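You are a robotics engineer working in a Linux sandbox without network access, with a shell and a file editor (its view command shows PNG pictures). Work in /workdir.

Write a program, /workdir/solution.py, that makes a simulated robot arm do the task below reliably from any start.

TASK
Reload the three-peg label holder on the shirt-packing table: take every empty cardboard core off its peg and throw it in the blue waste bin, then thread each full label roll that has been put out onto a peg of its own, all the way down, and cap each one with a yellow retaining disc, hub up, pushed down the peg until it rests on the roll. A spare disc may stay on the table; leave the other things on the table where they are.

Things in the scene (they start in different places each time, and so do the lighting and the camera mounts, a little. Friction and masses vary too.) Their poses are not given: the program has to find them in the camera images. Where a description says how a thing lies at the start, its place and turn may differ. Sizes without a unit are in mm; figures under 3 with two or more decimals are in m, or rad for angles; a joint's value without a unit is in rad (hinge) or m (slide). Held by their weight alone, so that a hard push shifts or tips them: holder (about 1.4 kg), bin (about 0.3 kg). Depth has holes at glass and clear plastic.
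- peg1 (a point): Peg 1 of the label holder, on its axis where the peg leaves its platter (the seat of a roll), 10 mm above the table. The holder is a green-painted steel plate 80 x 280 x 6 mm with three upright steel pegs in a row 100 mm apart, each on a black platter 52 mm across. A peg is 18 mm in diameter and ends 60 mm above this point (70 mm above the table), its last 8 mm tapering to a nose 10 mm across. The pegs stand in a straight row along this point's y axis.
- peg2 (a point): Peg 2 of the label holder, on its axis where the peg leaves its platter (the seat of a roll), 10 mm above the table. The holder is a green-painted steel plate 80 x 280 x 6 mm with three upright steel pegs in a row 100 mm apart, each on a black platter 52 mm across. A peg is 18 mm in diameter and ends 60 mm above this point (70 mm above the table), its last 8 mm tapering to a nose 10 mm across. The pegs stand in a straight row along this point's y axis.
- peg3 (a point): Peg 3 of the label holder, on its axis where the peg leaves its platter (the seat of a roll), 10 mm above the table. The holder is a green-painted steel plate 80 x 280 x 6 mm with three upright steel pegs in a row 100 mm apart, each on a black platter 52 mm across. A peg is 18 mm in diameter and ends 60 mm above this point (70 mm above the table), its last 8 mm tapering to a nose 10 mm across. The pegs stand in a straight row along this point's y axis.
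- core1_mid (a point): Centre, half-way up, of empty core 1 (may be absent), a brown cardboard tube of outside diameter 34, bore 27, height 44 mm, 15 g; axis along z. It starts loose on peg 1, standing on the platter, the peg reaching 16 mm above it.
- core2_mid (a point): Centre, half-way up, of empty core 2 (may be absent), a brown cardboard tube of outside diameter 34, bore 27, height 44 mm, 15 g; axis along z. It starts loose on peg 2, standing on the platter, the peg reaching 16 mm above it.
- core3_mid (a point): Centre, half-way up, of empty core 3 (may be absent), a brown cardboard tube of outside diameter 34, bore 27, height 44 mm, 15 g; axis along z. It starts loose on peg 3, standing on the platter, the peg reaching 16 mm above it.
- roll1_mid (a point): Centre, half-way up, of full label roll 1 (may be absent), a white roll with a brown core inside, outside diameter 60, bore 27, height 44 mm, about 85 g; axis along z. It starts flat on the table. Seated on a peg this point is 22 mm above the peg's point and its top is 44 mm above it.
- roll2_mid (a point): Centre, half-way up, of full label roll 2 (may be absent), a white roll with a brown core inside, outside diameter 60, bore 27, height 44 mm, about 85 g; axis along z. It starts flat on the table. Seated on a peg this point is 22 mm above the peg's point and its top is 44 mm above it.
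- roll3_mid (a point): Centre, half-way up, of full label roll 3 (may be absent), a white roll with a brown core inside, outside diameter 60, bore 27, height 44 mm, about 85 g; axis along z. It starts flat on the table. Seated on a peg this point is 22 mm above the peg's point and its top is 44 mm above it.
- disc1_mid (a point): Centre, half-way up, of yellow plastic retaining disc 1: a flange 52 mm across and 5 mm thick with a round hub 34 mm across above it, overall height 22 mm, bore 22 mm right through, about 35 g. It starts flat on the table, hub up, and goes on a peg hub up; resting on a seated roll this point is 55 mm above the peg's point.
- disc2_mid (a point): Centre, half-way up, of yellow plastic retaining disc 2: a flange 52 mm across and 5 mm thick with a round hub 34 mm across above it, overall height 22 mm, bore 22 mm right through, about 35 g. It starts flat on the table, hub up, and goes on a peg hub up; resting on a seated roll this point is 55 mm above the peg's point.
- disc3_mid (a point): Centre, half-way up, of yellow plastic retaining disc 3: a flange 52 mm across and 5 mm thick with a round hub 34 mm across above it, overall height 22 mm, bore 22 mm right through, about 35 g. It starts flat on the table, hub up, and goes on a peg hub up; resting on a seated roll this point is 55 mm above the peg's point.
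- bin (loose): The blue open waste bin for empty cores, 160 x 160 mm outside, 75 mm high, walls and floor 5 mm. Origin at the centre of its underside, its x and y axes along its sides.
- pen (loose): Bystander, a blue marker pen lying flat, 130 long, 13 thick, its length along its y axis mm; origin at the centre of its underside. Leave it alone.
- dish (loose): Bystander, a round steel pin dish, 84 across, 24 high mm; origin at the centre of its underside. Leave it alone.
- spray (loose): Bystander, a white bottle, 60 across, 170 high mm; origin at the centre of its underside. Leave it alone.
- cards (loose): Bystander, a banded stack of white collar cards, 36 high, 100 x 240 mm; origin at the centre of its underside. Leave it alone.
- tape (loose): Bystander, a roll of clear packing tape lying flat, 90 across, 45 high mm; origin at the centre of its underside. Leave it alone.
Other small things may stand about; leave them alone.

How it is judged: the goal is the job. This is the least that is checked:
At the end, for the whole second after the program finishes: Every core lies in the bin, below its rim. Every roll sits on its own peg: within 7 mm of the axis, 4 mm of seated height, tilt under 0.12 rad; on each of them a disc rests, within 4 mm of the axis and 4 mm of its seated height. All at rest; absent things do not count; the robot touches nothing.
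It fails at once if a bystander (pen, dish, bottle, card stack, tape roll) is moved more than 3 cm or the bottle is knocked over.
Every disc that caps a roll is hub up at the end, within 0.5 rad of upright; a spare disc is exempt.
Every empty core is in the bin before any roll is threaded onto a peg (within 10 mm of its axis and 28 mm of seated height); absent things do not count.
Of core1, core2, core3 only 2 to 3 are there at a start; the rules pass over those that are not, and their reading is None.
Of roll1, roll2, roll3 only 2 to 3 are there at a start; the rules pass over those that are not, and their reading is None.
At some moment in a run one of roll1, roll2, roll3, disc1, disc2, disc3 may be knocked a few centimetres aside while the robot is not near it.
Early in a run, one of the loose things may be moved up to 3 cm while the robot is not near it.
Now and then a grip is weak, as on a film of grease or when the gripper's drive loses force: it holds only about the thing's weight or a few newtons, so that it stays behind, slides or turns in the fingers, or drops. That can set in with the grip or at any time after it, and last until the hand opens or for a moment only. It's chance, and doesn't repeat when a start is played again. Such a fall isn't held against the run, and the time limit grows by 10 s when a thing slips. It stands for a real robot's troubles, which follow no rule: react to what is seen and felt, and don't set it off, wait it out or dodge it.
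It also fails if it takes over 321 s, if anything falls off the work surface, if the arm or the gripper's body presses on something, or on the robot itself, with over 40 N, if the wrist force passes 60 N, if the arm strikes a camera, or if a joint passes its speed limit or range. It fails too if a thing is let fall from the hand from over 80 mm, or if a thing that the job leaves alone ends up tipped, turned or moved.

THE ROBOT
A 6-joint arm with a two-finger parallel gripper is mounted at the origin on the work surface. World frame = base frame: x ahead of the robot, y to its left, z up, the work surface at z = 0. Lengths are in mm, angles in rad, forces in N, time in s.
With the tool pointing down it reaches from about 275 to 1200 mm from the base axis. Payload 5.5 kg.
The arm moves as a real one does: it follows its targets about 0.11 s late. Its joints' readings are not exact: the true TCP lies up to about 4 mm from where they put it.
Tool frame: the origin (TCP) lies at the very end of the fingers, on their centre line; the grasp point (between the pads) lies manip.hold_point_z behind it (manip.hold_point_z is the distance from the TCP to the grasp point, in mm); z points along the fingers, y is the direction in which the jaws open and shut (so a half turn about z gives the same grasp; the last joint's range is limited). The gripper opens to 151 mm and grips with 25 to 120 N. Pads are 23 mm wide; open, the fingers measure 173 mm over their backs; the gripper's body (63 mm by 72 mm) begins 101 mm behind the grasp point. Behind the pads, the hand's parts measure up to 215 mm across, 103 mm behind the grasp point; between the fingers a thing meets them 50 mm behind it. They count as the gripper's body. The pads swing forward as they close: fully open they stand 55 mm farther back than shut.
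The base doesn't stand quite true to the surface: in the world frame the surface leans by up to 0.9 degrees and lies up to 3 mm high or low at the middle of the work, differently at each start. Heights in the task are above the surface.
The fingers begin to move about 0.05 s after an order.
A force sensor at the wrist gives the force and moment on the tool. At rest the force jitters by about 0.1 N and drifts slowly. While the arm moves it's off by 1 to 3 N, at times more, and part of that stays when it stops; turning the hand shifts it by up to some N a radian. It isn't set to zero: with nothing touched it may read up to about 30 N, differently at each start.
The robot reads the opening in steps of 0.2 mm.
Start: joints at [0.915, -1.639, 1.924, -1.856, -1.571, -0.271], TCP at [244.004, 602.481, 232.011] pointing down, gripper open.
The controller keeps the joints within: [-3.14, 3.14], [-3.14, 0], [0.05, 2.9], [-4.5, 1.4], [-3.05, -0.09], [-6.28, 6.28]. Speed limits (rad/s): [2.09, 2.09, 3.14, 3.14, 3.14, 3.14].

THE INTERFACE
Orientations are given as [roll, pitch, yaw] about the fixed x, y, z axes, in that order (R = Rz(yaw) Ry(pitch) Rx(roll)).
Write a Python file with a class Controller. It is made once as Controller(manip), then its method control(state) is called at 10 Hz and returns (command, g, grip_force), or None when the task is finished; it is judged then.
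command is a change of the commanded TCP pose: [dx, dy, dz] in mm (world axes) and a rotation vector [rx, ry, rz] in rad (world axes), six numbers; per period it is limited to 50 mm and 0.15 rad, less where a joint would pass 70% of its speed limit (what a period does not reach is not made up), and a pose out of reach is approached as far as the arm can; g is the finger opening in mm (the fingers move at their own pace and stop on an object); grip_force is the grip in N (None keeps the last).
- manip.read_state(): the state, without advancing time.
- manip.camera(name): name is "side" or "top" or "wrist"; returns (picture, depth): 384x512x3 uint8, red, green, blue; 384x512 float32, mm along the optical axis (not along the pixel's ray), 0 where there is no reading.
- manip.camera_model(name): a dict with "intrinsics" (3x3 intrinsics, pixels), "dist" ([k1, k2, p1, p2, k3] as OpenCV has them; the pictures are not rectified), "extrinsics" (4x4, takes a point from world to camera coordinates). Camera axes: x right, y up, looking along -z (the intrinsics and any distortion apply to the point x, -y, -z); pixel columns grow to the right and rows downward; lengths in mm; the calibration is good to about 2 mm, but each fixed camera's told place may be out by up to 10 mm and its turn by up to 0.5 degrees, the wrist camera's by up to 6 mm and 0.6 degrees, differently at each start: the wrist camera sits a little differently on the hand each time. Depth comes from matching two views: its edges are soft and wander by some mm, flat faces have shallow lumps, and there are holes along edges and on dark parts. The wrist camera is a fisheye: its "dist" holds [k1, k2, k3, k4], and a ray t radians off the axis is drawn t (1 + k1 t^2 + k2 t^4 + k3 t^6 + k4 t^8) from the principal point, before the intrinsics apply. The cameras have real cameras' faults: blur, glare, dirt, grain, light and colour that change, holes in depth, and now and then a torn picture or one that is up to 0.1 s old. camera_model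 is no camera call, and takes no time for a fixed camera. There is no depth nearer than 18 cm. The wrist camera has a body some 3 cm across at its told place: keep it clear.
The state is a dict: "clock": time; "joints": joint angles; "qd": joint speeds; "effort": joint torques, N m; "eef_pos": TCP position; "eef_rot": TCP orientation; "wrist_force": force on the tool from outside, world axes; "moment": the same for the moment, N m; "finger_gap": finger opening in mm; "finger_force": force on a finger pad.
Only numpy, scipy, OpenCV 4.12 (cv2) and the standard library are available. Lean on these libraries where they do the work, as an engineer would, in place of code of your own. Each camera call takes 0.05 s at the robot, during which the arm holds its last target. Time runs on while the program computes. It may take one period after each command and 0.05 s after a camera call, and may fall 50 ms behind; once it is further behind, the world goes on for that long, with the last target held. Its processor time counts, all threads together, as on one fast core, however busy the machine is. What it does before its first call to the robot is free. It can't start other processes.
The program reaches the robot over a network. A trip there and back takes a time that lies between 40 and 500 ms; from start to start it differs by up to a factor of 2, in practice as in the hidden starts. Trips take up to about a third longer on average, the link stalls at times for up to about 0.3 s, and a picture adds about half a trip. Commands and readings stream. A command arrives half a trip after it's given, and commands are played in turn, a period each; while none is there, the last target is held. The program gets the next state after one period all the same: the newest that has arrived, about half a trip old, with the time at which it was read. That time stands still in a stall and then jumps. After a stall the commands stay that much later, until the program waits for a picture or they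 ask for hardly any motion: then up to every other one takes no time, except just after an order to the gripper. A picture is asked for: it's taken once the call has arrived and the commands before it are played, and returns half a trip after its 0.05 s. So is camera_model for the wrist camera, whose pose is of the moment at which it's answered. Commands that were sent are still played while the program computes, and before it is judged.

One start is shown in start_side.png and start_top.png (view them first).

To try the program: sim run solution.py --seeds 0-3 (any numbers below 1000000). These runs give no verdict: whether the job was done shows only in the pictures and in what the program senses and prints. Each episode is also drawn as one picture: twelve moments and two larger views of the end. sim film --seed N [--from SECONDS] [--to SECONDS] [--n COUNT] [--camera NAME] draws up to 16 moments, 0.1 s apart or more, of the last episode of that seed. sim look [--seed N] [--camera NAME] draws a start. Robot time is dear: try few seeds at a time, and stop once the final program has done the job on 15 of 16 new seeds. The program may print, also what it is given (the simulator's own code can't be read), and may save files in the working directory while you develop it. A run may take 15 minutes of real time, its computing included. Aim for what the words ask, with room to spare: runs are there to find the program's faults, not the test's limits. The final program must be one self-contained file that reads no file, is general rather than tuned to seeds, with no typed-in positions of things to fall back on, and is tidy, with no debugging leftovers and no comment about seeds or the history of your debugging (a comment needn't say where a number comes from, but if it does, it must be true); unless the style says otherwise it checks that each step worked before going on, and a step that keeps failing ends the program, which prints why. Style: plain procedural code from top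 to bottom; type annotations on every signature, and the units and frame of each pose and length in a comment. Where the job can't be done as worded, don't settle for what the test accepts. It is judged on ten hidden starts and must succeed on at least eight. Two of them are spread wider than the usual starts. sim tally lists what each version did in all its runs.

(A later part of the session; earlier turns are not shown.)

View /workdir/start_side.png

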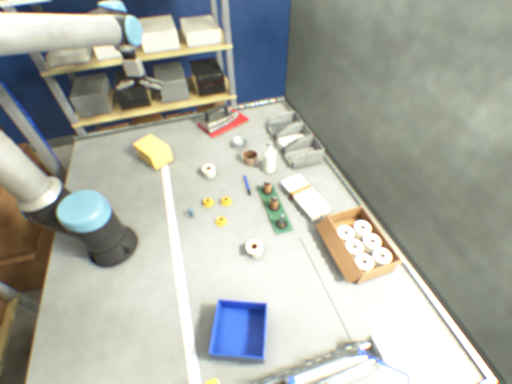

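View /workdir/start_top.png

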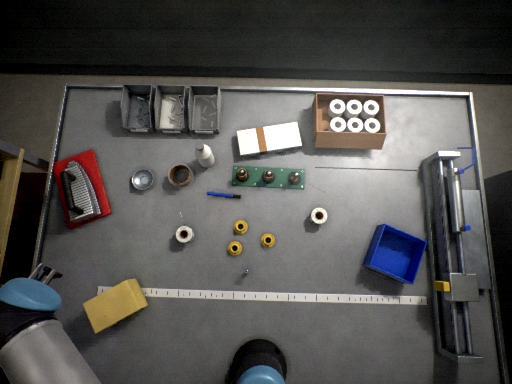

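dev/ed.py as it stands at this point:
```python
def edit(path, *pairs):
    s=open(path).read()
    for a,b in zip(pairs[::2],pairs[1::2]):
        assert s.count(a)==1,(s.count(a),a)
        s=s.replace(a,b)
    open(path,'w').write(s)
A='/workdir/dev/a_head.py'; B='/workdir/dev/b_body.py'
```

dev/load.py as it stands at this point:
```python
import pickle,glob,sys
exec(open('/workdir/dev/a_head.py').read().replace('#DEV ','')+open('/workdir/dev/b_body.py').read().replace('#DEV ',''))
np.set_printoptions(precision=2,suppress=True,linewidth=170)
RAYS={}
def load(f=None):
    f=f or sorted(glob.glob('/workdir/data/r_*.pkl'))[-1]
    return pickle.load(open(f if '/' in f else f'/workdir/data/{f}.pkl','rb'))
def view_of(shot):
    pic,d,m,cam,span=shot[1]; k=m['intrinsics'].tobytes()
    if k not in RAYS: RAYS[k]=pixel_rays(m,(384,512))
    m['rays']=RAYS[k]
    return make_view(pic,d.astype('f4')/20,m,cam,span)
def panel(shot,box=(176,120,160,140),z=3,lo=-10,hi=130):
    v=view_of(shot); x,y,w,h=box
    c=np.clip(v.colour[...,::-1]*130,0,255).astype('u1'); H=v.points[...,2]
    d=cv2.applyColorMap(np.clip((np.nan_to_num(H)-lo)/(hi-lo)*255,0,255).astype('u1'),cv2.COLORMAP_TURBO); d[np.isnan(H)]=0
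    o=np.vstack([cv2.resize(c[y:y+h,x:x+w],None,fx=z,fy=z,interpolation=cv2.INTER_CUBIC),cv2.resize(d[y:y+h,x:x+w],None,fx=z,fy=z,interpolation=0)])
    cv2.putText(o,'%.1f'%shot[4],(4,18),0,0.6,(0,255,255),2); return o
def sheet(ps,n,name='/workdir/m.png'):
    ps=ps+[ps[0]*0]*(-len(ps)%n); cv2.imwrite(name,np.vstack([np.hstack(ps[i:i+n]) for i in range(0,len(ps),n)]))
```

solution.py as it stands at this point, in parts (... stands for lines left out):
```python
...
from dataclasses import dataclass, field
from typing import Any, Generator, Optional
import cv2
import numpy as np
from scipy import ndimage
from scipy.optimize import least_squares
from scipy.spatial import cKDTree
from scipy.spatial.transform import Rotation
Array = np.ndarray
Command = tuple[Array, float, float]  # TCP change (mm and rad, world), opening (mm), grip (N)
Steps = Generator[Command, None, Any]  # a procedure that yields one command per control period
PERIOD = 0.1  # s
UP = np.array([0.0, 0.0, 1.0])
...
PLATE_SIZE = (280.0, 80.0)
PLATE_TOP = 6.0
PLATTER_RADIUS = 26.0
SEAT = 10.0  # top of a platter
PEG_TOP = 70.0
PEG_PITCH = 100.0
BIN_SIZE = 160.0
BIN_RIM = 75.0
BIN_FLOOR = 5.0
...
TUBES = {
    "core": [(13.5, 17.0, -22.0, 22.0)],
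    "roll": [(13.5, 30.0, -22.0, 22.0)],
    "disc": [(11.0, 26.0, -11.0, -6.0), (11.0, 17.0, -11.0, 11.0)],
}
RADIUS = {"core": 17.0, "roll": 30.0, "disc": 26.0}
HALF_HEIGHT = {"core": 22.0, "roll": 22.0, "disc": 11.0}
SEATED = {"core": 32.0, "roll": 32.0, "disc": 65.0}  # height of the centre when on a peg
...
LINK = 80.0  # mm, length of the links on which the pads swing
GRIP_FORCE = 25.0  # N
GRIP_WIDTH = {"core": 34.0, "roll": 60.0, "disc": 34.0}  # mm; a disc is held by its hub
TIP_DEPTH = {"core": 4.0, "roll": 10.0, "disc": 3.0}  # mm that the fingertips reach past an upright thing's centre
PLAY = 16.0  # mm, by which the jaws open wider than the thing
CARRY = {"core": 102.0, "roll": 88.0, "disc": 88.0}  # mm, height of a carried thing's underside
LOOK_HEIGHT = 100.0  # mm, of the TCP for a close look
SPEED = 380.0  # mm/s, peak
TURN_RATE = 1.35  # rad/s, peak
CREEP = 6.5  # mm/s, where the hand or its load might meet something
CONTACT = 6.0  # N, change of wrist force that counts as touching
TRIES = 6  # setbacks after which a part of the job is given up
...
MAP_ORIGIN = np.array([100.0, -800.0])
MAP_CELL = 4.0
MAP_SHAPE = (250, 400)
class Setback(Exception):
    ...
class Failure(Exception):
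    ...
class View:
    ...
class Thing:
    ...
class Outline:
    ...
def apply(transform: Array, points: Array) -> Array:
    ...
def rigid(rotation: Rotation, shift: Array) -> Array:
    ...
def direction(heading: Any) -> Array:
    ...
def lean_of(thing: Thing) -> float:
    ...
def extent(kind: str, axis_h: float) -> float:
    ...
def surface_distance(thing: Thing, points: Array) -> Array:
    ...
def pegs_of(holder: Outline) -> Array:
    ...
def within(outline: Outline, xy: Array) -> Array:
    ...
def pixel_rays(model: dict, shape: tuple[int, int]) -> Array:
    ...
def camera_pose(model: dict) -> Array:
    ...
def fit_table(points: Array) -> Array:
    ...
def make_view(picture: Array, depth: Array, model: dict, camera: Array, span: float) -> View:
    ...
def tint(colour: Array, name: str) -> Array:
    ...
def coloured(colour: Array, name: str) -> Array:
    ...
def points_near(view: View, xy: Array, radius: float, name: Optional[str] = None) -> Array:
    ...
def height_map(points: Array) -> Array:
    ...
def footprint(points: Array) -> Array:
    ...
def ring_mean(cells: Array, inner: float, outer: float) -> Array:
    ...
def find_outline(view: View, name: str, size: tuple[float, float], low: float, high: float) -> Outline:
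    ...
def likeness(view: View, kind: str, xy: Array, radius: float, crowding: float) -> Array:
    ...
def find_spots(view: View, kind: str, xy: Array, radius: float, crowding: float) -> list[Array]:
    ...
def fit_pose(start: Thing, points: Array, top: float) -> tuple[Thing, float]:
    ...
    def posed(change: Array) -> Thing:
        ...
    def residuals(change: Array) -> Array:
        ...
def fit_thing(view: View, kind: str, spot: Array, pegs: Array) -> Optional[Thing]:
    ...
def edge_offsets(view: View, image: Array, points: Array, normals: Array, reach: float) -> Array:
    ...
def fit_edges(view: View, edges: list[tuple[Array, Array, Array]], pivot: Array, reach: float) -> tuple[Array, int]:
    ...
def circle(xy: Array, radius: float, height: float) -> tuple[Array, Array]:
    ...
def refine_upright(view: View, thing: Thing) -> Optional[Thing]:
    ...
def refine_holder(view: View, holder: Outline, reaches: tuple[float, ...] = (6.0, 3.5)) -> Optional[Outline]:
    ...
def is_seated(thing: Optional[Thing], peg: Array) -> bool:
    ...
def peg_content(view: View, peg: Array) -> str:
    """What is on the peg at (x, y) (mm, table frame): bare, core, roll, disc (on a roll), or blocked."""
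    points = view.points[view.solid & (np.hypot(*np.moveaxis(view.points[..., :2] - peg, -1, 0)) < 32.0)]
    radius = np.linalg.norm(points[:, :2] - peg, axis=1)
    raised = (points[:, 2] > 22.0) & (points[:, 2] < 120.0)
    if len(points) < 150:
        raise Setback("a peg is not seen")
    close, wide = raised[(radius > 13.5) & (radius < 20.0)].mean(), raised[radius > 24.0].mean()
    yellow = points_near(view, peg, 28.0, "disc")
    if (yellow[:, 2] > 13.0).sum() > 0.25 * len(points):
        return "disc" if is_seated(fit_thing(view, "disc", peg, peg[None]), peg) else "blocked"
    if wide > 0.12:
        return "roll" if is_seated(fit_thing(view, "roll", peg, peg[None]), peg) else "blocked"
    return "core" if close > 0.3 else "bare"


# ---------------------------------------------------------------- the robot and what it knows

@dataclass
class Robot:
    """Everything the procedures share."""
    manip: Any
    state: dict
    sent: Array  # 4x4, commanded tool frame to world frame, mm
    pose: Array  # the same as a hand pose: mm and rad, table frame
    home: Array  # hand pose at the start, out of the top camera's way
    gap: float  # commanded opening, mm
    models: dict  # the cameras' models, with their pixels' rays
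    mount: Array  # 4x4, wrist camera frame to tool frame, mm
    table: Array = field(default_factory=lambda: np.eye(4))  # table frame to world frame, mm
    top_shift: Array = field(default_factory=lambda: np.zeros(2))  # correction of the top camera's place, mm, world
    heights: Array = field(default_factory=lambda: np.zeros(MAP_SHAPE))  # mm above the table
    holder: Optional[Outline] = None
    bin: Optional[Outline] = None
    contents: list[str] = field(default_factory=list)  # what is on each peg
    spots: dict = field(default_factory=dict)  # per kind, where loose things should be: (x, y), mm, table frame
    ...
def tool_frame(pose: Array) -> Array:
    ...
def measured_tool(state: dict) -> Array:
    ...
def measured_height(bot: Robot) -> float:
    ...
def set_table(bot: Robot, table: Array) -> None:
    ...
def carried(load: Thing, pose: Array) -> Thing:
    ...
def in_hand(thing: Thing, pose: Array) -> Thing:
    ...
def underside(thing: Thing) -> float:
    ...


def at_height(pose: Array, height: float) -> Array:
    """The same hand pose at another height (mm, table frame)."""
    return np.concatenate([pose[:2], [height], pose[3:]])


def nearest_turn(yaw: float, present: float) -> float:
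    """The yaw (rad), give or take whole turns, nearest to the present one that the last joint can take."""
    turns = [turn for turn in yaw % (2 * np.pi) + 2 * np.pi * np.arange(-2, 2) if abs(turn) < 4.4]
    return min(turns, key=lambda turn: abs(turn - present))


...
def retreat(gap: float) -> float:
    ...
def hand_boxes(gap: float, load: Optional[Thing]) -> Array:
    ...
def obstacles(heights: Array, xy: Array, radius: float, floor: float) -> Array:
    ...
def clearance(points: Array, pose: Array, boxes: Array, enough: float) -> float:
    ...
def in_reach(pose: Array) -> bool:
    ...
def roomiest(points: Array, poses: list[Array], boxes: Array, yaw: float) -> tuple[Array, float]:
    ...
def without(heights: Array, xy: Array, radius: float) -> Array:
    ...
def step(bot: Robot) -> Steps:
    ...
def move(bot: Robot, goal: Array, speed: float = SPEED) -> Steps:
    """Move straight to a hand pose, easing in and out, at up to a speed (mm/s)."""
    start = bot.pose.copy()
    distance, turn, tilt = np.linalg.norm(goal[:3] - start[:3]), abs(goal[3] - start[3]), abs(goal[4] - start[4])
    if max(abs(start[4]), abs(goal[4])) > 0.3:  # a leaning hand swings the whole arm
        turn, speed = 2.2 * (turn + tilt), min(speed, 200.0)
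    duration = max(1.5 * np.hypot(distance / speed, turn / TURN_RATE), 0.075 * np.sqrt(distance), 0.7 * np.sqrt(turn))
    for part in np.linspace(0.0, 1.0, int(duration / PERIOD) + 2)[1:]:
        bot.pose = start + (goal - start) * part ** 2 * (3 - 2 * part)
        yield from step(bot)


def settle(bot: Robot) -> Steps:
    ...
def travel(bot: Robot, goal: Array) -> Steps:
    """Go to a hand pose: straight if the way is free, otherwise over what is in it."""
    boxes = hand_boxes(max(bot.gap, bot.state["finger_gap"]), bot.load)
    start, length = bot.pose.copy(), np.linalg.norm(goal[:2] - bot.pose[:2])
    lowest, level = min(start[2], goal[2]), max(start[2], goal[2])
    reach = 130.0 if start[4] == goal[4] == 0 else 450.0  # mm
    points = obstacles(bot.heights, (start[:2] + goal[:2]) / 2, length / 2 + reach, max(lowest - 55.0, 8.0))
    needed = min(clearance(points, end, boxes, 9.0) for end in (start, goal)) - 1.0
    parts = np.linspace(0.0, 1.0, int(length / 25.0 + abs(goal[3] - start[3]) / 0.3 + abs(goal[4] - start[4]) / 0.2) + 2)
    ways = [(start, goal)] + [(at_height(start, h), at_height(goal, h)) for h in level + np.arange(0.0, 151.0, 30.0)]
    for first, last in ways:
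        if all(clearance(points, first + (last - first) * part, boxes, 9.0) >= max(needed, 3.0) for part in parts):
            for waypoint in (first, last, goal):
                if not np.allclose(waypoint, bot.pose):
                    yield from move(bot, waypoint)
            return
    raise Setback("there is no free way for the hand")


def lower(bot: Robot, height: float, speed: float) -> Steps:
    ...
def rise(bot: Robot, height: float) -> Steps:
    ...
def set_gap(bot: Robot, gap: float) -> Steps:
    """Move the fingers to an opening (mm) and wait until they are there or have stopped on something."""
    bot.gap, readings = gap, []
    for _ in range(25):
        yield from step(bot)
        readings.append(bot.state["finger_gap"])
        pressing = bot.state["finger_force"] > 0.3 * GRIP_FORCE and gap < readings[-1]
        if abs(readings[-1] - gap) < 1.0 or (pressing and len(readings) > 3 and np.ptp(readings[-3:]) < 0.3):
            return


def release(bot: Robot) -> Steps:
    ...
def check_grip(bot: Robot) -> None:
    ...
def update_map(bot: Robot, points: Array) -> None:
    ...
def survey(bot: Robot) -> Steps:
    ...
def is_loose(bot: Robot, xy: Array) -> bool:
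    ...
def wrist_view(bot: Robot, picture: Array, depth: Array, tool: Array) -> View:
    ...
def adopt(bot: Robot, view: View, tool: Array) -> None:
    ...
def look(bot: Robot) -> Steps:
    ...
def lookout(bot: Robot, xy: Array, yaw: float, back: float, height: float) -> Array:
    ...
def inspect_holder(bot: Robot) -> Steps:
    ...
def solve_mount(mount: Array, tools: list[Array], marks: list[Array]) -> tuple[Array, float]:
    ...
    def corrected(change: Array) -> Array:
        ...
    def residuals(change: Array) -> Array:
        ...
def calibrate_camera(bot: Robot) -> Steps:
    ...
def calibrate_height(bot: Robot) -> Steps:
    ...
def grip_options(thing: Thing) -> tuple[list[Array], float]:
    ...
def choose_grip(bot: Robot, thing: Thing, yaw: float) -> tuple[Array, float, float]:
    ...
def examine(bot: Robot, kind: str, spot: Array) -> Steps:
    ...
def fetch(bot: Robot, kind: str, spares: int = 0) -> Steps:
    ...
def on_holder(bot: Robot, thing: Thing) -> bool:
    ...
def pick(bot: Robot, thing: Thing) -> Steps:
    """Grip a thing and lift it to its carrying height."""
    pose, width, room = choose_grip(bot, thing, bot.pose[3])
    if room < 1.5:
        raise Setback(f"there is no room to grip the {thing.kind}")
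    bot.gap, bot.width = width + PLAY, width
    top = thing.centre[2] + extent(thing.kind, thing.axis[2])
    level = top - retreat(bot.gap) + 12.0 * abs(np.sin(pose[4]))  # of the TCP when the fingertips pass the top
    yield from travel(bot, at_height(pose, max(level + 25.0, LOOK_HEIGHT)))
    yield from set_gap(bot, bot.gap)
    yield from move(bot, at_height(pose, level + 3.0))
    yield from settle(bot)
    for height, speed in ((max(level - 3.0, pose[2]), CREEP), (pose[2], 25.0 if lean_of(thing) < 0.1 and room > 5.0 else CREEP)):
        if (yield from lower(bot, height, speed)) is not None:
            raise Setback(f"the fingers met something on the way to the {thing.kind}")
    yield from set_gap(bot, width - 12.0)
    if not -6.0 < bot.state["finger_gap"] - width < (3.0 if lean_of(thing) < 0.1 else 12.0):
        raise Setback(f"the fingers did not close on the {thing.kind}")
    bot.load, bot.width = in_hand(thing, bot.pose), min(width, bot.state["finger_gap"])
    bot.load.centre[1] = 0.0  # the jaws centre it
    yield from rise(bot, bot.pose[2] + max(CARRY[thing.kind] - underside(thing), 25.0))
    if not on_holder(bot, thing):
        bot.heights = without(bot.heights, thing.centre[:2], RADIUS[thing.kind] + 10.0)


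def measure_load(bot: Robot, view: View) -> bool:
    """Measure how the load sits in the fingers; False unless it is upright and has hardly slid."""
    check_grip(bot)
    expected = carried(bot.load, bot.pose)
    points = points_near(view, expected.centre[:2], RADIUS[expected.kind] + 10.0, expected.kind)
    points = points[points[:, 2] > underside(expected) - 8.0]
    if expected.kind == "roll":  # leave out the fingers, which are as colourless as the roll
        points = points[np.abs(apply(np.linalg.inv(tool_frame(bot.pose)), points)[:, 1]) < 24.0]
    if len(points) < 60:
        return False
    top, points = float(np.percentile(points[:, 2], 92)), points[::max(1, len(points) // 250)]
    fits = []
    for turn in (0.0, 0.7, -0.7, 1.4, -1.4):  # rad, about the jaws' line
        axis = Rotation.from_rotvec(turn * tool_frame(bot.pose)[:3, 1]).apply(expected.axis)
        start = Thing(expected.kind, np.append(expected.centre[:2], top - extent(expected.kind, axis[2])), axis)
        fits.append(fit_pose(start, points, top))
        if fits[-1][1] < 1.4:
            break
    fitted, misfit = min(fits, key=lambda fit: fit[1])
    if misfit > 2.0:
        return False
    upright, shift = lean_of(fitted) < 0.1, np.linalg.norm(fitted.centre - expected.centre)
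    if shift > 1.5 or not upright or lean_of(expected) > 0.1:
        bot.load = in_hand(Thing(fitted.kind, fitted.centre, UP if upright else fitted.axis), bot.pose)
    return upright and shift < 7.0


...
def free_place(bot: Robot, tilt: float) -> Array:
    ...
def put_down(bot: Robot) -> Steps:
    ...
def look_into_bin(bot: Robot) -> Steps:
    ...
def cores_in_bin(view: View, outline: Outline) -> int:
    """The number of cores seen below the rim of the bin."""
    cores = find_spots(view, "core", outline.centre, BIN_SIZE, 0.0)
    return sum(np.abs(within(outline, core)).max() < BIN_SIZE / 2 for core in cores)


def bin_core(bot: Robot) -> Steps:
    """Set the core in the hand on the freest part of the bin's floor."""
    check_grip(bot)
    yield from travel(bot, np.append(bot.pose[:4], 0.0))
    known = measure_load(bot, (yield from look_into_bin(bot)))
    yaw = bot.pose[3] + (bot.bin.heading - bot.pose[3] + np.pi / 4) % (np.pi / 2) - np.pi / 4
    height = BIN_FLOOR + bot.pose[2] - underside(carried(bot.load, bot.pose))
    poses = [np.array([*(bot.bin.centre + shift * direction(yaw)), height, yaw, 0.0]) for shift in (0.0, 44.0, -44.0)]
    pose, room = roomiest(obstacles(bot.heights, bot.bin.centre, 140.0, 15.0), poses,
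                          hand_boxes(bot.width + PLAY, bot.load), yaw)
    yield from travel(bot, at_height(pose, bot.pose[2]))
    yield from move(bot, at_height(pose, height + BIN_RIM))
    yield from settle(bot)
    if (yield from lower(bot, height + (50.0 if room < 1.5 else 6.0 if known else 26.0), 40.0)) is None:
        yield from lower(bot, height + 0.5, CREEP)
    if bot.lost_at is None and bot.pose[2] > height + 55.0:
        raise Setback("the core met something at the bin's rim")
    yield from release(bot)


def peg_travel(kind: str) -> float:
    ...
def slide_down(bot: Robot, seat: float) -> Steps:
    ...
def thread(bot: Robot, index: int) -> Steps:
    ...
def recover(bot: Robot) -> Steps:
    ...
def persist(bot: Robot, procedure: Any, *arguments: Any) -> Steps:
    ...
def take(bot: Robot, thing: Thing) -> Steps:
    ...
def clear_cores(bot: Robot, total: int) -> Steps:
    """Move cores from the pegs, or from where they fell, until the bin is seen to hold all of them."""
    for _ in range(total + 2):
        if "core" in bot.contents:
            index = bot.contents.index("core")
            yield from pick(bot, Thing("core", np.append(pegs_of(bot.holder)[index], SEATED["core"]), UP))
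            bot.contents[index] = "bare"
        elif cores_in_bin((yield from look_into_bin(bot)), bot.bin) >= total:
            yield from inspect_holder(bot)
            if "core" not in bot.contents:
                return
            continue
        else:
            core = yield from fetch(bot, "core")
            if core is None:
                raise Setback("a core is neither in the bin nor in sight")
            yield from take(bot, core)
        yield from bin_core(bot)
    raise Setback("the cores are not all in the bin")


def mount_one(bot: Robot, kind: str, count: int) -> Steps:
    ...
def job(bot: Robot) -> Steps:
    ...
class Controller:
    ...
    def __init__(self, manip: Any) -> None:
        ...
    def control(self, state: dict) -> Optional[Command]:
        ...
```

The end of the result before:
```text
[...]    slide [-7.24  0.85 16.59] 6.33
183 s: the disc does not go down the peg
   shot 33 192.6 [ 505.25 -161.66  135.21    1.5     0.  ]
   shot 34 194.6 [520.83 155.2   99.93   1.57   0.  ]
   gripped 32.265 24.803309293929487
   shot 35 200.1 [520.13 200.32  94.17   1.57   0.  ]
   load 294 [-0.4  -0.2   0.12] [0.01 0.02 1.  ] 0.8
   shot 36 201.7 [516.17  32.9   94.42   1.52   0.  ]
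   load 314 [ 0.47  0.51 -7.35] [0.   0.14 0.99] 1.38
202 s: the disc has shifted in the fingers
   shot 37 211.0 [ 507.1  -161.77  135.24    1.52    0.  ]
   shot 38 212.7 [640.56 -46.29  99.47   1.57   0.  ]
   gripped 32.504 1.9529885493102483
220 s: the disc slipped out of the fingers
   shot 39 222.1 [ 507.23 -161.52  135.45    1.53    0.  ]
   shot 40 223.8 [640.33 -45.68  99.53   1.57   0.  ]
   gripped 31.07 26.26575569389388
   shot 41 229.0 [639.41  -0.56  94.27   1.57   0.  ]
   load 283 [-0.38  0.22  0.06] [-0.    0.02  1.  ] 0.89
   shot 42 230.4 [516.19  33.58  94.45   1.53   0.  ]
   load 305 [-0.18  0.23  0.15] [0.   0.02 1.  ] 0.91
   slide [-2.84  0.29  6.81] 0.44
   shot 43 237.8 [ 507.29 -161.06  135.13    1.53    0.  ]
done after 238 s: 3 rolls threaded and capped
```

```bash
cd /workdir; python3 - <<'E'
exec(open('dev/load.py').read())
S,L,H=load('r_9936599308')
ps=[]
for i in (28,32,36,41):
    p=panel(S[i],(206,160,100,100),4,60,150); v=view_of(S[i]); m=coloured(v.colour,'disc')&np.isfinite(v.points[...,2])
    ps.append(np.vstack([p,cv2.resize(np.dstack([m[160:260,206:306]]*3).astype('u1')*255,None,fx=4,fy=4,interpolation=0)]))
S,L,H=load('r_9969621709')
p=panel(S[5],(206,90,100,100),4,0,90); v=view_of(S[5]); m=coloured(v.colour,'core')&np.isfinite(v.points[...,2])
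ps.append(np.vstack([p,cv2.resize(np.dstack([m[90:190,206:306]]*3).astype('u1')*255,None,fx=4,fy=4,interpolation=0)]))
sheet(ps,5)
for st,p,h,g in L:
    if 90.5<st['clock']<97.5: print(round(st['clock'],2),p,st['eef_pos'],st['qd'])
E
```

View /workdir/m.png

```text
90.57 [ 325.33 -491.35  125.      1.29    0.  ] [ 324.18 -491.94  117.35] [-0.02  0.   -0.    0.    0.   -0.01]
90.93 [ 325.12 -489.32  126.56    1.29    0.  ] [ 323.84 -492.31  117.33] [ 0. -0. -0.  0.  0. -0.]
91.03 [ 324.76 -484.42  127.04    1.29    0.  ] [ 323.82 -491.66  117.36] [ 0.   -0.01 -0.    0.03  0.    0.  ]
91.13 [ 324.17 -476.43  127.81    1.29    0.  ] [ 323.6  -489.26  117.62] [ 0.01 -0.06  0.04  0.02  0.    0.02]
91.22 [ 323.36 -465.52  128.86    1.29    0.  ] [ 323.24 -484.42  118.13] [ 0.02 -0.11  0.08  0.03  0.    0.03]
91.33 [ 322.34 -451.84  130.18    1.29    0.  ] [ 322.58 -475.39  119.07] [ 0.04 -0.17  0.12  0.05  0.    0.05]
91.43 [ 321.13 -435.54  131.76    1.29    0.  ] [ 321.74 -463.98  120.22] [ 0.05 -0.22  0.15  0.06 -0.    0.06]
91.53 [ 319.73 -416.77  133.57    1.29    0.  ] [ 320.75 -451.17  121.57] [ 0.06 -0.27  0.18  0.09  0.    0.08]
91.62 [ 318.17 -395.69  135.61    1.28    0.  ] [ 319.54 -434.75  123.35] [ 0.08 -0.32  0.2   0.11  0.    0.09]
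91.72 [ 316.44 -372.46  137.85    1.28    0.  ] [ 318.21 -416.87  125.15] [ 0.09 -0.34  0.21  0.13 -0.    0.11]
91.83 [ 314.57 -347.22  140.29    1.28    0.  ] [ 316.68 -396.3   127.27] [ 0.11 -0.4   0.23  0.17 -0.    0.13]
91.92 [ 312.56 -320.13  142.9     1.28    0.  ] [ 314.98 -373.16  129.69] [ 0.13 -0.45  0.24  0.2  -0.    0.16]
92.03 [ 310.42 -291.35  145.68    1.27    0.  ] [ 313.1  -347.95  132.28] [ 0.16 -0.49  0.24  0.25  0.    0.19]
92.13 [ 308.17 -261.03  148.61    1.27    0.  ] [ 310.96 -318.59  135.33] [ 0.19 -0.53  0.23  0.29  0.    0.22]
92.23 [ 305.81 -229.33  151.67    1.27    0.  ] [ 308.84 -289.7   138.27] [ 0.24 -0.56  0.22  0.34  0.    0.26]
92.33 [ 303.37 -196.39  154.86    1.26    0.  ] [ 306.82 -261.87  141.16] [ 0.28 -0.59  0.2   0.38 -0.    0.31]
92.43 [ 300.84 -162.37  158.14    1.26    0.  ] [ 304.3  -227.49  144.63] [ 0.35 -0.6   0.17  0.42 -0.    0.37]
92.53 [ 298.24 -127.43  161.52    1.26    0.  ] [ 302.09 -197.26  147.64] [ 0.42 -0.59  0.14  0.44 -0.    0.45]
92.62 [295.59 -91.72 164.97   1.25   0.  ] [ 299.7  -163.37  151.14] [ 0.52 -0.57  0.11  0.45  0.    0.55]
92.72 [292.89 -55.39 168.48   1.25   0.  ] [ 297.22 -128.44  154.59] [ 0.64 -0.52  0.07  0.43 -0.    0.67]
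92.83 [290.16 -18.6  172.03   1.25   0.  ] [294.69 -92.79 158.15] [ 0.79 -0.43  0.04  0.38 -0.    0.82]
92.92 [287.4   18.5  175.61   1.24   0.  ] [292.11 -56.52 161.76] [ 0.96 -0.32  0.    0.3  -0.    0.99]
93.03 [284.64  55.75 179.21   1.24   0.  ] [289.47 -19.82 165.41] [ 1.14 -0.18 -0.03  0.19 -0.01  1.16]
93.12 [281.87  93.   182.81   1.24   0.  ] [286.76  17.13 169.14] [ 1.29 -0.03 -0.06  0.07 -0.01  1.32]
93.23 [279.11 130.1  186.39   1.23   0.  ] [283.71  57.26 173.26] [ 1.42  0.14 -0.09 -0.06 -0.01  1.44]
93.33 [276.38 166.89 189.95   1.23   0.  ] [281.11  91.12 176.8 ] [ 1.46  0.27 -0.12 -0.16 -0.01  1.48]
93.43 [273.68 203.22 193.45   1.22   0.  ] [278.06 130.87 180.94] [ 1.44  0.39 -0.15 -0.25 -0.01  1.47]
93.53 [271.03 238.93 196.9    1.22   0.  ] [275.23 167.41 184.74] [ 1.37  0.48 -0.19 -0.3  -0.02  1.4 ]
93.62 [268.44 273.87 200.28   1.22   0.  ] [272.65 200.56 188.18] [ 1.26  0.53 -0.22 -0.31 -0.02  1.29]
93.72 [265.91 307.89 203.56   1.21   0.  ] [270.09 233.28 191.53] [ 1.15  0.55 -0.25 -0.31 -0.02  1.17]
93.83 [263.46 340.82 206.75   1.21   0.  ] [267.15 271.1  195.41] [ 1.01  0.56 -0.28 -0.29 -0.01  1.03]
93.87 [261.11 372.53 209.81   1.21   0.  ] [266.02 285.43 196.85] [ 0.96  0.56 -0.28 -0.28 -0.01  0.99]
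94.03 [258.86 402.85 212.74   1.21   0.  ] [261.93 338.04 202.18] [ 0.77  0.54 -0.32 -0.23 -0.01  0.79]
94.13 [256.72 431.63 215.52   1.2    0.  ] [259.45 367.09 204.96] [ 0.51  0.4  -0.25 -0.14 -0.01  0.53]
94.22 [254.71 458.72 218.13   1.2    0.  ] [257.6  391.16 207.36] [ 0.56  0.47 -0.32 -0.15 -0.01  0.59]
94.32 [252.83 483.95 220.57   1.2    0.  ] [255.7  417.26 210.1 ] [ 0.52  0.47 -0.33 -0.13 -0.01  0.55]
94.42 [251.11 507.19 222.82   1.2    0.  ] [253.38 447.14 213.07] [ 0.45  0.44 -0.33 -0.1  -0.01  0.47]
94.53 [249.54 528.26 224.85   1.19   0.  ] [251.2  475.07 215.86] [ 0.38  0.4  -0.32 -0.07 -0.    0.4 ]
94.62 [248.15 547.03 226.66   1.19   0.  ] [249.51 496.9  218.04] [ 0.33  0.36 -0.31 -0.05 -0.    0.35]
94.73 [246.93 563.33 228.24   1.19   0.  ] [247.72 520.43 220.38] [ 0.28  0.32 -0.29 -0.03 -0.    0.29]
94.83 [245.92 577.02 229.56   1.19   0.  ] [246.15 539.72 222.24] [ 0.23  0.28 -0.26 -0.02 -0.    0.25]
94.93 [245.11 587.93 230.61   1.19   0.  ] [244.86 556.63 223.96] [ 0.19  0.24 -0.23 -0.01 -0.    0.2 ]
95.03 [244.52 595.91 231.39   1.19   0.  ] [243.72 571.01 225.4 ] [ 0.15  0.2  -0.19 -0.   -0.    0.16]
95.12 [244.15 600.82 231.86   1.19   0.  ] [242.89 581.73 226.45] [ 0.12  0.16 -0.16  0.    0.    0.13]
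95.22 [244.03 602.49 232.02   1.19   0.  ] [242.18 590.64 227.29] [ 0.08  0.11 -0.11  0.   -0.    0.09]
95.33 [244.03 602.49 232.02   1.19   0.  ] [241.72 596.88 227.98] [ 0.04  0.06 -0.06  0.   -0.    0.05]
95.43 [244.03 602.49 232.02   1.19   0.  ] [241.47 599.49 228.2 ] [ 0.01  0.02 -0.02  0.    0.    0.02]
95.53 [244.03 602.49 232.02   1.19   0.  ] [241.45 600.09 228.27] [ 0.  0. -0. -0.  0.  0.]
95.62 [244.03 602.49 232.02   1.19   0.  ] [241.42 600.24 228.31] [ 0. -0. -0. -0. -0.  0.]
95.73 [244.03 602.49 232.02   1.19   0.  ] [241.41 600.25 228.29] [-0.  0. -0. -0. -0. -0.]
95.83 [244.03 602.49 232.02   1.19   0.  ] [241.42 600.22 228.29] [ 0. -0. -0. -0. -0.  0.]
95.92 [244.03 602.49 232.02   1.19   0.  ] [241.44 600.22 228.28] [-0.  0.  0. -0.  0. -0.]
96.03 [244.03 602.49 232.02   1.19   0.  ] [241.42 600.23 228.31] [-0.  0.  0.  0.  0. -0.]
96.12 [244.03 602.49 232.02   1.19   0.  ] [241.44 600.24 228.3 ] [-0.  0.  0. -0. -0.  0.]
96.22 [244.03 602.49 232.02   1.19   0.  ] [241.41 600.24 228.31] [ 0.  0.  0. -0.  0.  0.]
96.33 [244.03 602.49 232.02   1.19   0.  ] [241.42 600.24 228.29] [ 0.  0. -0. -0. -0.  0.]
96.43 [244.03 602.49 232.02   1.19   0.  ] [241.46 600.21 228.29] [ 0.  0.  0. -0. -0.  0.]
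96.53 [244.03 602.49 232.02   1.19   0.  ] [241.44 600.21 228.32] [-0. -0.  0.  0.  0.  0.]
96.62 [244.03 602.49 232.02   1.19   0.  ] [241.4  600.23 228.29] [-0. -0.  0. -0.  0.  0.]
96.72 [244.03 602.49 232.02   1.19   0.  ] [241.43 600.21 228.24] [ 0.  0. -0. -0. -0. -0.]
96.83 [244.03 602.49 232.02   1.19   0.  ] [241.42 600.22 228.27] [-0.  0. -0. -0.  0. -0.]
96.92 [244.03 602.49 232.02   1.19   0.  ] [241.42 600.22 228.25] [ 0. -0. -0.  0. -0. -0.]
97.03 [244.03 602.49 232.02   1.19   0.  ] [241.43 600.24 228.31] [-0.  0.  0.  0.  0.  0.]
97.12 [244.03 602.49 232.02   1.19   0.  ] [241.42 600.25 228.32] [ 0. -0.  0.  0.  0. -0.]
97.23 [244.03 602.49 232.02   1.19   0.  ] [241.37 600.22 228.27] [-0. -0.  0.  0.  0. -0.]
97.33 [244.03 602.49 232.02   1.19   0.  ] [241.4  600.24 228.3 ] [ 0. -0.  0. -0.  0.  0.]
97.43 [244.03 602.49 232.02   1.19   0.  ] [241.4  600.31 228.31] [ 0.01  0.01 -0.01  0.   -0.    0.  ]
```

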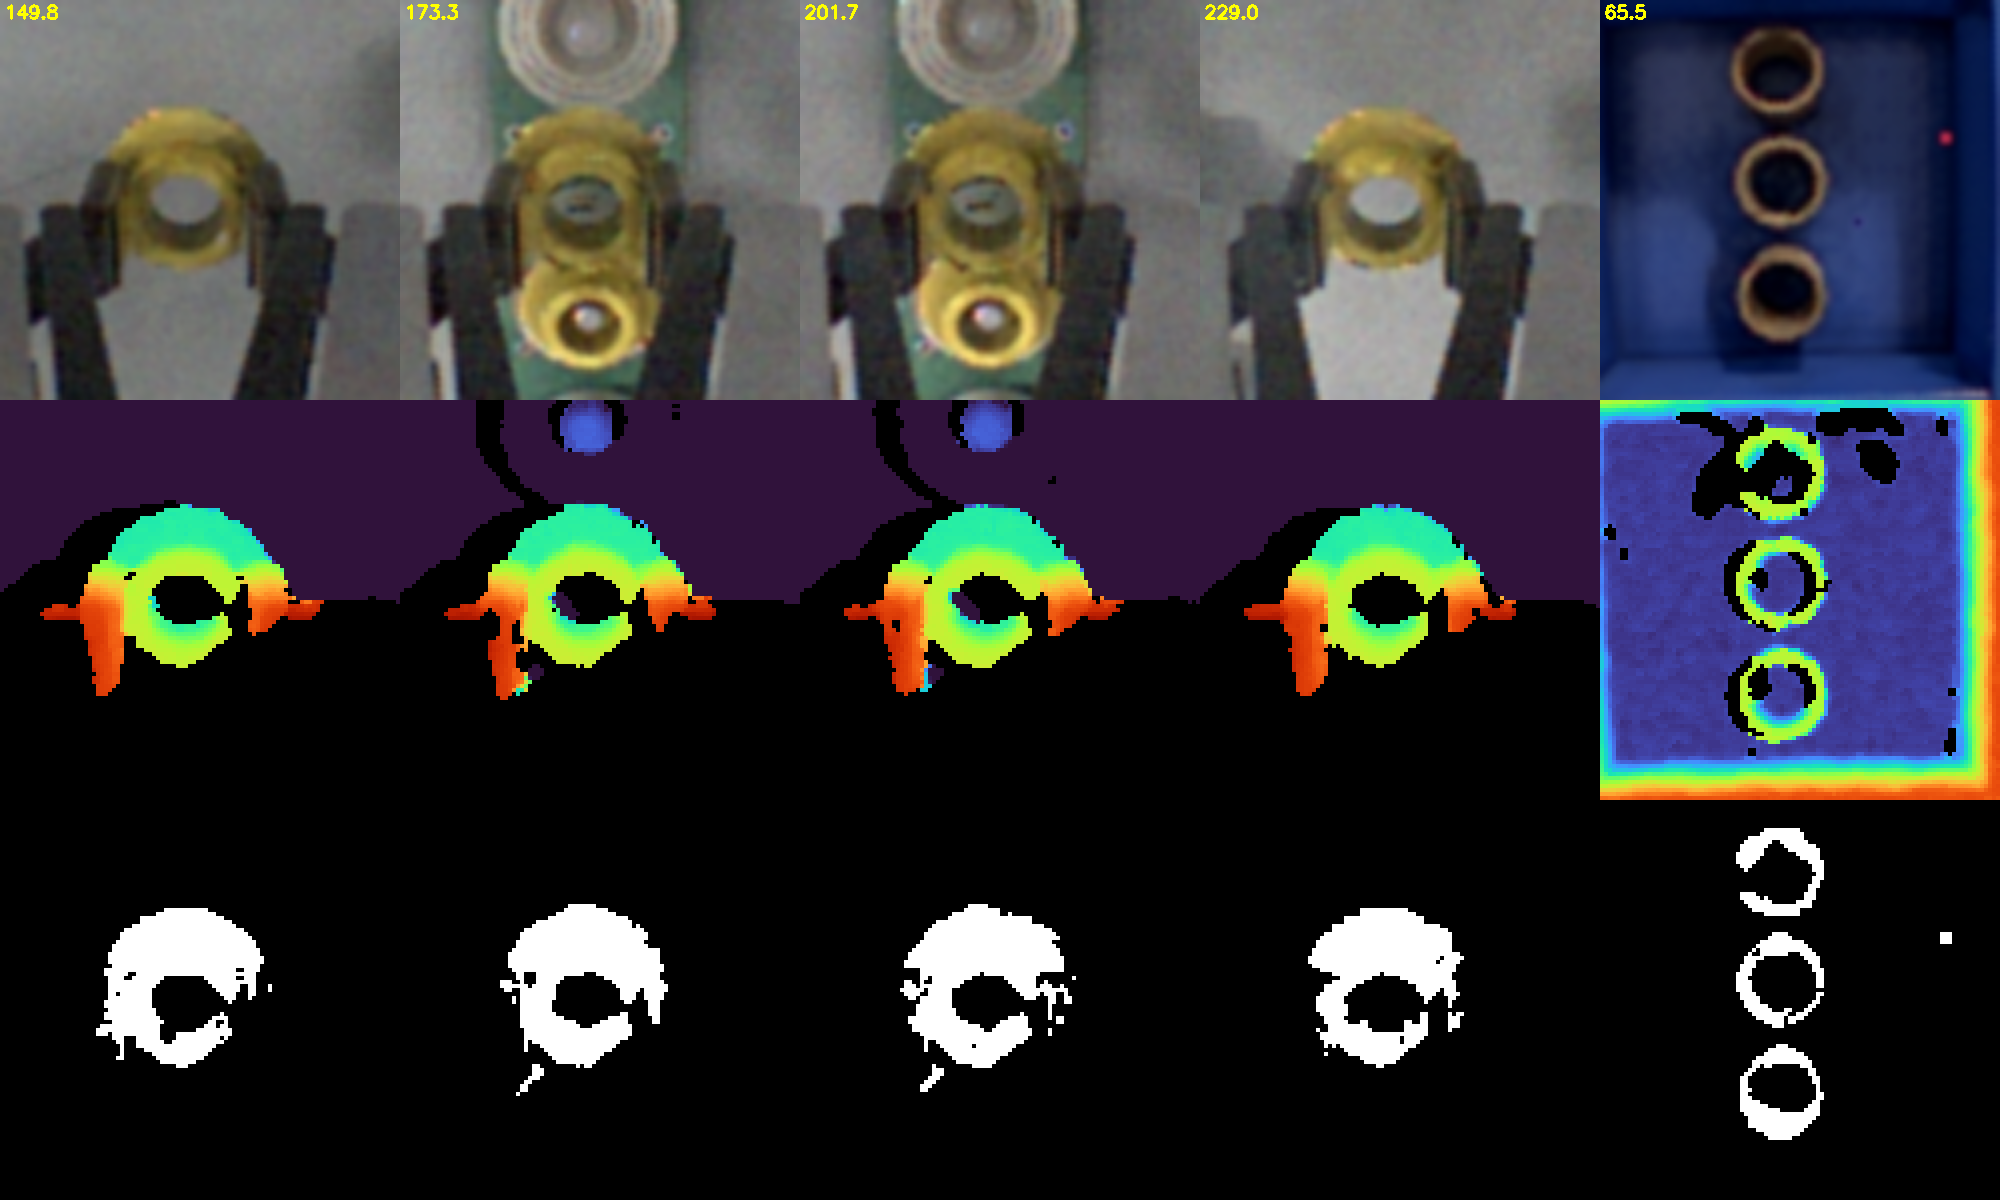

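```bash
cd /workdir/dev; python3 - <<'E'
from ed import *
edit(B,'''    if expected.kind == "roll":  # leave out the fingers, which are as colourless as the roll
        points = points[np.abs(apply(np.linalg.inv(tool_frame(bot.pose)), points)[:, 1]) < 24.0]
''','''    local = apply(np.linalg.inv(tool_frame(bot.pose)), points)
    points = points[(np.abs(local[:, 1]) < bot.width / 2 - 3.5) | (local[:, 0] > 17.0)]  # leave out the fingers
''','if shift > 1.5 or','if shift > 2.0 or',
'''def nearest_turn''','''def between(start: Array, goal: Array, part: float) -> Array:
    """The hand pose a part of the way from start to goal, going round the base rather than cutting across."""
    pose = start + (goal - start) * part
    radius = np.interp(part, [0, 1], [np.hypot(*start[:2]), np.hypot(*goal[:2])])
    pose[:2] *= radius / np.hypot(*pose[:2])
    return pose


def nearest_turn''',
'''    """Move straight to a hand pose, easing in and out, at up to a speed (mm/s)."""
    start = bot.pose.copy()
    distance, turn, tilt = np.linalg.norm(goal[:3] - start[:3]), abs(goal[3] - start[3]), abs(goal[4] - start[4])
    if max(abs(start[4]), abs(goal[4])) > 0.3:  # a leaning hand swings the whole arm
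        turn, speed = 2.2 * (turn + tilt), min(speed, 200.0)
''','''    """Move to a hand pose, easing in and out, at up to a speed (mm/s)."""
    start = bot.pose.copy()
    swing = abs(np.arctan2(goal[1], goal[0]) - np.arctan2(start[1], start[0]))  # rad, of the base
    distance = np.linalg.norm(goal[:3] - start[:3]) / np.cos(swing / 2)
    turn = max(abs(goal[3] - start[3]) + 0.6 * swing, 1.3 * swing) + abs(goal[4] - start[4])
    if max(abs(start[4]), abs(goal[4])) > 0.3:  # a leaning hand swings the whole arm
        turn, speed = 2.2 * turn, min(speed, 200.0)
''',
'bot.pose = start + (goal - start) * part ** 2 * (3 - 2 * part)','bot.pose = between(start, goal, part ** 2 * (3 - 2 * part))',
'first + (last - first) * part, boxes','between(first, last, part), boxes',
'obstacles(bot.heights, (start[:2] + goal[:2]) / 2, length / 2 + reach,','obstacles(bot.heights, between(start, goal, 0.5)[:2], 0.7 * length + reach,',
'Go to a hand pose: straight if','Go to a hand pose: directly if',
'''    bot.gap, readings = gap, []
    for _ in range(25):
        yield from step(bot)
        readings.append(bot.state["finger_gap"])
        pressing = bot.state["finger_force"] > 0.3 * GRIP_FORCE and gap < readings[-1]
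        if abs(readings[-1] - gap) < 1.0 or (pressing and len(readings) > 3 and np.ptp(readings[-3:]) < 0.3):
            return
''','''    bot.gap, before, since = gap, bot.state["finger_gap"], bot.state
    for _ in range(25):
        yield from step(bot)
        now = bot.state["finger_gap"]
        if abs(now - since["finger_gap"]) > 0.4:
            since = bot.state
        if abs(now - gap) < 1.0 or (abs(now - before) > 2.0 and bot.state["clock"] - since["clock"] > 0.15):
            return
''',
'''    bot.load, bot.width = in_hand''','''    if bot.state["finger_force"] < 0.6 * GRIP_FORCE:
        raise Setback(f"the grip on the {thing.kind} is weak")
    bot.load, bot.width = in_hand''',
'''    """The number of cores seen below the rim of the bin."""
    cores = find_spots(view, "core", outline.centre, BIN_SIZE, 0.0)
    return sum(np.abs(within(outline, core)).max() < BIN_SIZE / 2 for core in cores)
''','''    """The number of cores below the rim of the bin, judged by the area that they take up."""
    points = points_near(view, outline.centre, BIN_SIZE, "core")
    points = points[(np.abs(within(outline, points[:, :2])).max(axis=1) < BIN_SIZE / 2) & (points[:, 2] > 16.0)]
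    area = (ring_mean(footprint(points[points[:, 2] < BIN_RIM]), 0.0, 9.0) > 0.01).sum() * MAP_CELL ** 2
    #DEV print('   area', area)
    return round(area / 1900.0)  # mm^2 of a core with a 9 mm border, less what it shares with its neighbours
''',
'''        raise Setback("the core met something at the bin's rim")
    yield from release(bot)
''','''        raise Setback("the core met something at the bin's rim")
    check_grip(bot)
    yield from release(bot)
    bot.binned += 1
''',
'''    spots: dict =''','''    binned: int = 0  # cores set down in the bin
    spots: dict =''',
'''        elif cores_in_bin((yield from look_into_bin(bot)), bot.bin) >= total:
            yield from inspect_holder(bot)
            if "core" not in bot.contents:
                return
            continue
        else:
            core = yield from fetch(bot, "core")
            if core is None:
                raise Setback("a core is neither in the bin nor in sight")
            yield from take(bot, core)
        yield from bin_core(bot)
    raise Setback("the cores are not all in the bin")
''','''        elif bot.binned < total and (core := (yield from fetch(bot, "core"))) is not None:
            yield from take(bot, core)
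        else:
            break
        yield from bin_core(bot)
    seen = cores_in_bin((yield from look_into_bin(bot)), bot.bin)
    yield from inspect_holder(bot)
    if seen < total or "core" in bot.contents:
        bot.binned = seen
        raise Setback(f"{seen} of {total} cores are seen in the bin and {bot.contents.count('core')} on the pegs")
''')
E
cat > test_tip.py <<'E'

def tip(bot, turn):
    pose=free_place(bot,turn)
    yield from travel(bot, at_height(np.append(bot.pose[:4],0.0),115.0))
    yield from travel(bot, np.array([*pose[:2],115.0,pose[3],0.0]))
    yield from travel(bot, at_height(pose,115.0))
    yield from move(bot, at_height(pose,pose[2]+3))
    yield from settle(bot)
    print('TEST tipped', bot.load.kind, pose)
    bot.gap=bot.width+25
    for _ in range(8): yield from step(bot)
    bot.lost_at=bot.pose[:2].copy()
    raise Setback('test drop')
DONE=set()
_bin,_thread=bin_core,thread
def bin_core(bot):
    if 'core' not in DONE and 'core' in WHICH:
        DONE.add('core'); yield from tip(bot,1.1)
    yield from _bin(bot)
def thread(bot,i):
    k=bot.load.kind
    if k=='roll' and k not in DONE and k in WHICH:
        DONE.add(k); yield from tip(bot,-1.15)
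    yield from _thread(bot,i)
WHICH=('core','roll')
E
cd ..; python3 dev/build.py dev/test_tip.py; python3 - <<'E'
exec(open('dev/load.py').read())
import types
for f in sorted(glob.glob('data/r_*.pkl')):
    S,L,H=load(f); out=[]
    for s in S:
        if s[3] is not None:
            v=view_of(s); k=s[3][0]
            c=np.array([0,0,{'core':-5.83,'roll':-15.84,'disc':-4.83}[k]])
            bot=types.SimpleNamespace(load=Thing(k,c,-UP),pose=s[2],lost_at=None,width={'core':32,'roll':59,'disc':32}[k])
            if k!='roll': print(k,end=''); measure_load(bot,v)
        elif s[0]=='wrist' and s[2][1]<-350 and abs(s[2][2]-125)<2:
            v=view_of(s)
            try: print(cores_in_bin(v,find_outline(v,'bin',(160,160),62,85)))
            except Setback as e: print(e)
E
sim run dev/devsol.py --seeds 7
```

```text
core   load 433 [-0.01  0.27  0.79] [ 0.01 -0.02  1.  ] 0.41
core   load 434 [0.11 0.03 0.32] [ 0.01 -0.02  1.  ] 0.38
core   load 439 [-0.09  0.22  0.6 ] [ 0.01 -0.02  1.  ] 0.45
   area 6256.0
3
disc   load 266 [-0.21 -0.03  0.57] [ 0.01 -0.    1.  ] 0.35
disc   load 281 [ 0.02 -0.21  0.79] [-0.01  0.    1.  ] 0.35
disc   load 269 [-0.05 -0.24  0.42] [0.   0.01 1.  ] 0.42
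disc   load 292 [ 0.23 -0.58  0.84] [ 0.01 -0.01  1.  ] 0.4
core   load 292 [1.11 0.46 1.05] [-0.02  0.01  1.  ] 0.44
core   load 295 [0.86 0.43 1.36] [-0.01  0.    1.  ] 0.42
   area 4224.0
2
disc   load 317 [-0.71 -0.09  0.71] [-0.01  0.01  1.  ] 0.36
disc   load 320 [-0.52  0.05  0.87] [0.   0.01 1.  ] 0.42
disc   load 306 [-0.11 -0.12  0.74] [0.   0.01 1.  ] 0.38
disc   load 324 [-0.12 -0.2   0.85] [-0.  0.  1.] 0.44
disc   load 319 [-0.34  0.11  0.83] [0. 0. 1.] 0.43
disc   load 323 [-0.34  0.06  1.04] [ 0.01 -0.    1.  ] 0.44
core   load 253 [0.43 0.15 1.01] [ 0.01 -0.01  1.  ] 0.42
core   load 472 [0.32 0.3  1.42] [-0. -0.  1.] 0.37
core   load 499 [0.2  0.3  1.57] [ 0. -0.  1.] 0.4
   area 6448.0
3
disc   load 275 [-0.42  0.04  0.37] [-0.01  0.    1.  ] 0.41
disc   load 311 [-0.42  0.03  0.53] [ 0. -0.  1.] 0.43
disc   load 307 [-0.29  0.08  0.79] [ 0.01 -0.    1.  ] 0.44
disc   load 306 [-0.65 -0.11  0.78] [-0.  0.  1.] 0.41
disc   load 309 [-0.77  0.09  0.81] [-0.01 -0.    1.  ] 0.38
disc   load 313 [-0.73 -0.    0.88] [ 0.   -0.01  1.  ] 0.43
disc   load 306 [-0.73 -0.09  0.96] [ 0.   -0.01  1.  ] 0.41
disc   load 305 [-0.4  -0.19  0.87] [ 0. -0.  1.] 0.4
disc   load 312 [-0.39 -0.16  0.93] [ 0.01 -0.01  1.  ] 0.46
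core   load 497 [0.01 0.3  0.91] [-0.01 -0.01  1.  ] 0.34
core   load 499 [-0.16  0.32  1.37] [-0.02 -0.    1.  ] 0.36
   area 4144.0
2
disc   load 308 [-0.37 -0.16  0.63] [0.   0.01 1.  ] 0.32
disc   load 309 [-0.45 -0.07  0.73] [ 0.01 -0.01  1.  ] 0.34
disc   load 288 [-0.64 -0.14  0.82] [-0.01 -0.    1.  ] 0.36
disc   load 308 [-0.5  -0.2   0.93] [-0. -0.  1.] 0.37
disc   load 311 [-0.21  0.07  0.42] [0. 0. 1.] 0.35
disc   load 318 [-0.12  0.16  0.52] [-0. -0.  1.] 0.34
disc   load 334 [-0.09  0.05  0.52] [0. 0. 1.] 0.38
disc   load 321 [-0.47  0.11  0.46] [-0.    0.01  1.  ] 0.37
disc   load 329 [-0.45  0.11  0.55] [-0.01  0.    1.  ] 0.36
disc   load 305 [-0.36 -0.1   0.49] [0.   0.01 1.  ] 0.39
disc   load 325 [-0.22  0.05  0.69] [-0.01  0.    1.  ] 0.32
core   load 264 [0.18 0.3  0.16] [-0.01 -0.01  1.  ] 0.39
core   load 473 [ 0.04  0.4  -0.78] [-0.02 -0.01  1.  ] 0.43
core   load 293 [ 0.17  0.55 -0.17] [-0.01 -0.02  1.  ] 0.45
   area 6240.0
3
   area 6336.0
3
   area 6304.0
3
   area 6256.0
3
   area 6288.0
3
disc   load 278 [-0.85  0.77  0.24] [-0.01 -0.    1.  ] 0.35
disc   load 300 [-0.65  0.28  0.26] [-0.01  0.    1.  ] 0.4
disc   load 291 [-0.95  0.42  0.24] [ 0.01 -0.01  1.  ] 0.37
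disc   load 313 [-0.74  0.33  0.23] [-0. -0.  1.] 0.39
disc   load 293 [-0.65  0.4   0.2 ] [-0.01  0.    1.  ] 0.34
disc   load 309 [-0.6   0.56  0.27] [-0.01 -0.    1.  ] 0.36
seed 7: ran (223.63 s, 0.62 s of it while the program computed)
  peaks (forces smoothed over 0.04 s; joint_speed as a share of its limit): {'wrist_N': 23.15, 'joint_speed': 0.41}
  printed:
    TEST tipped core [ 420.   -260.     22.49    0.      1.1 ]
    31 s: test drop
    TEST tipped roll [ 400.   -120.     29.9     1.05   -1.15]
    105 s: test drop
    done after 222 s: 2 rolls threaded and capped
    /workdir/data/r_1076445944
seed 7 drawn, picture: /workdir/pics/film_14_7.png
1 run
```

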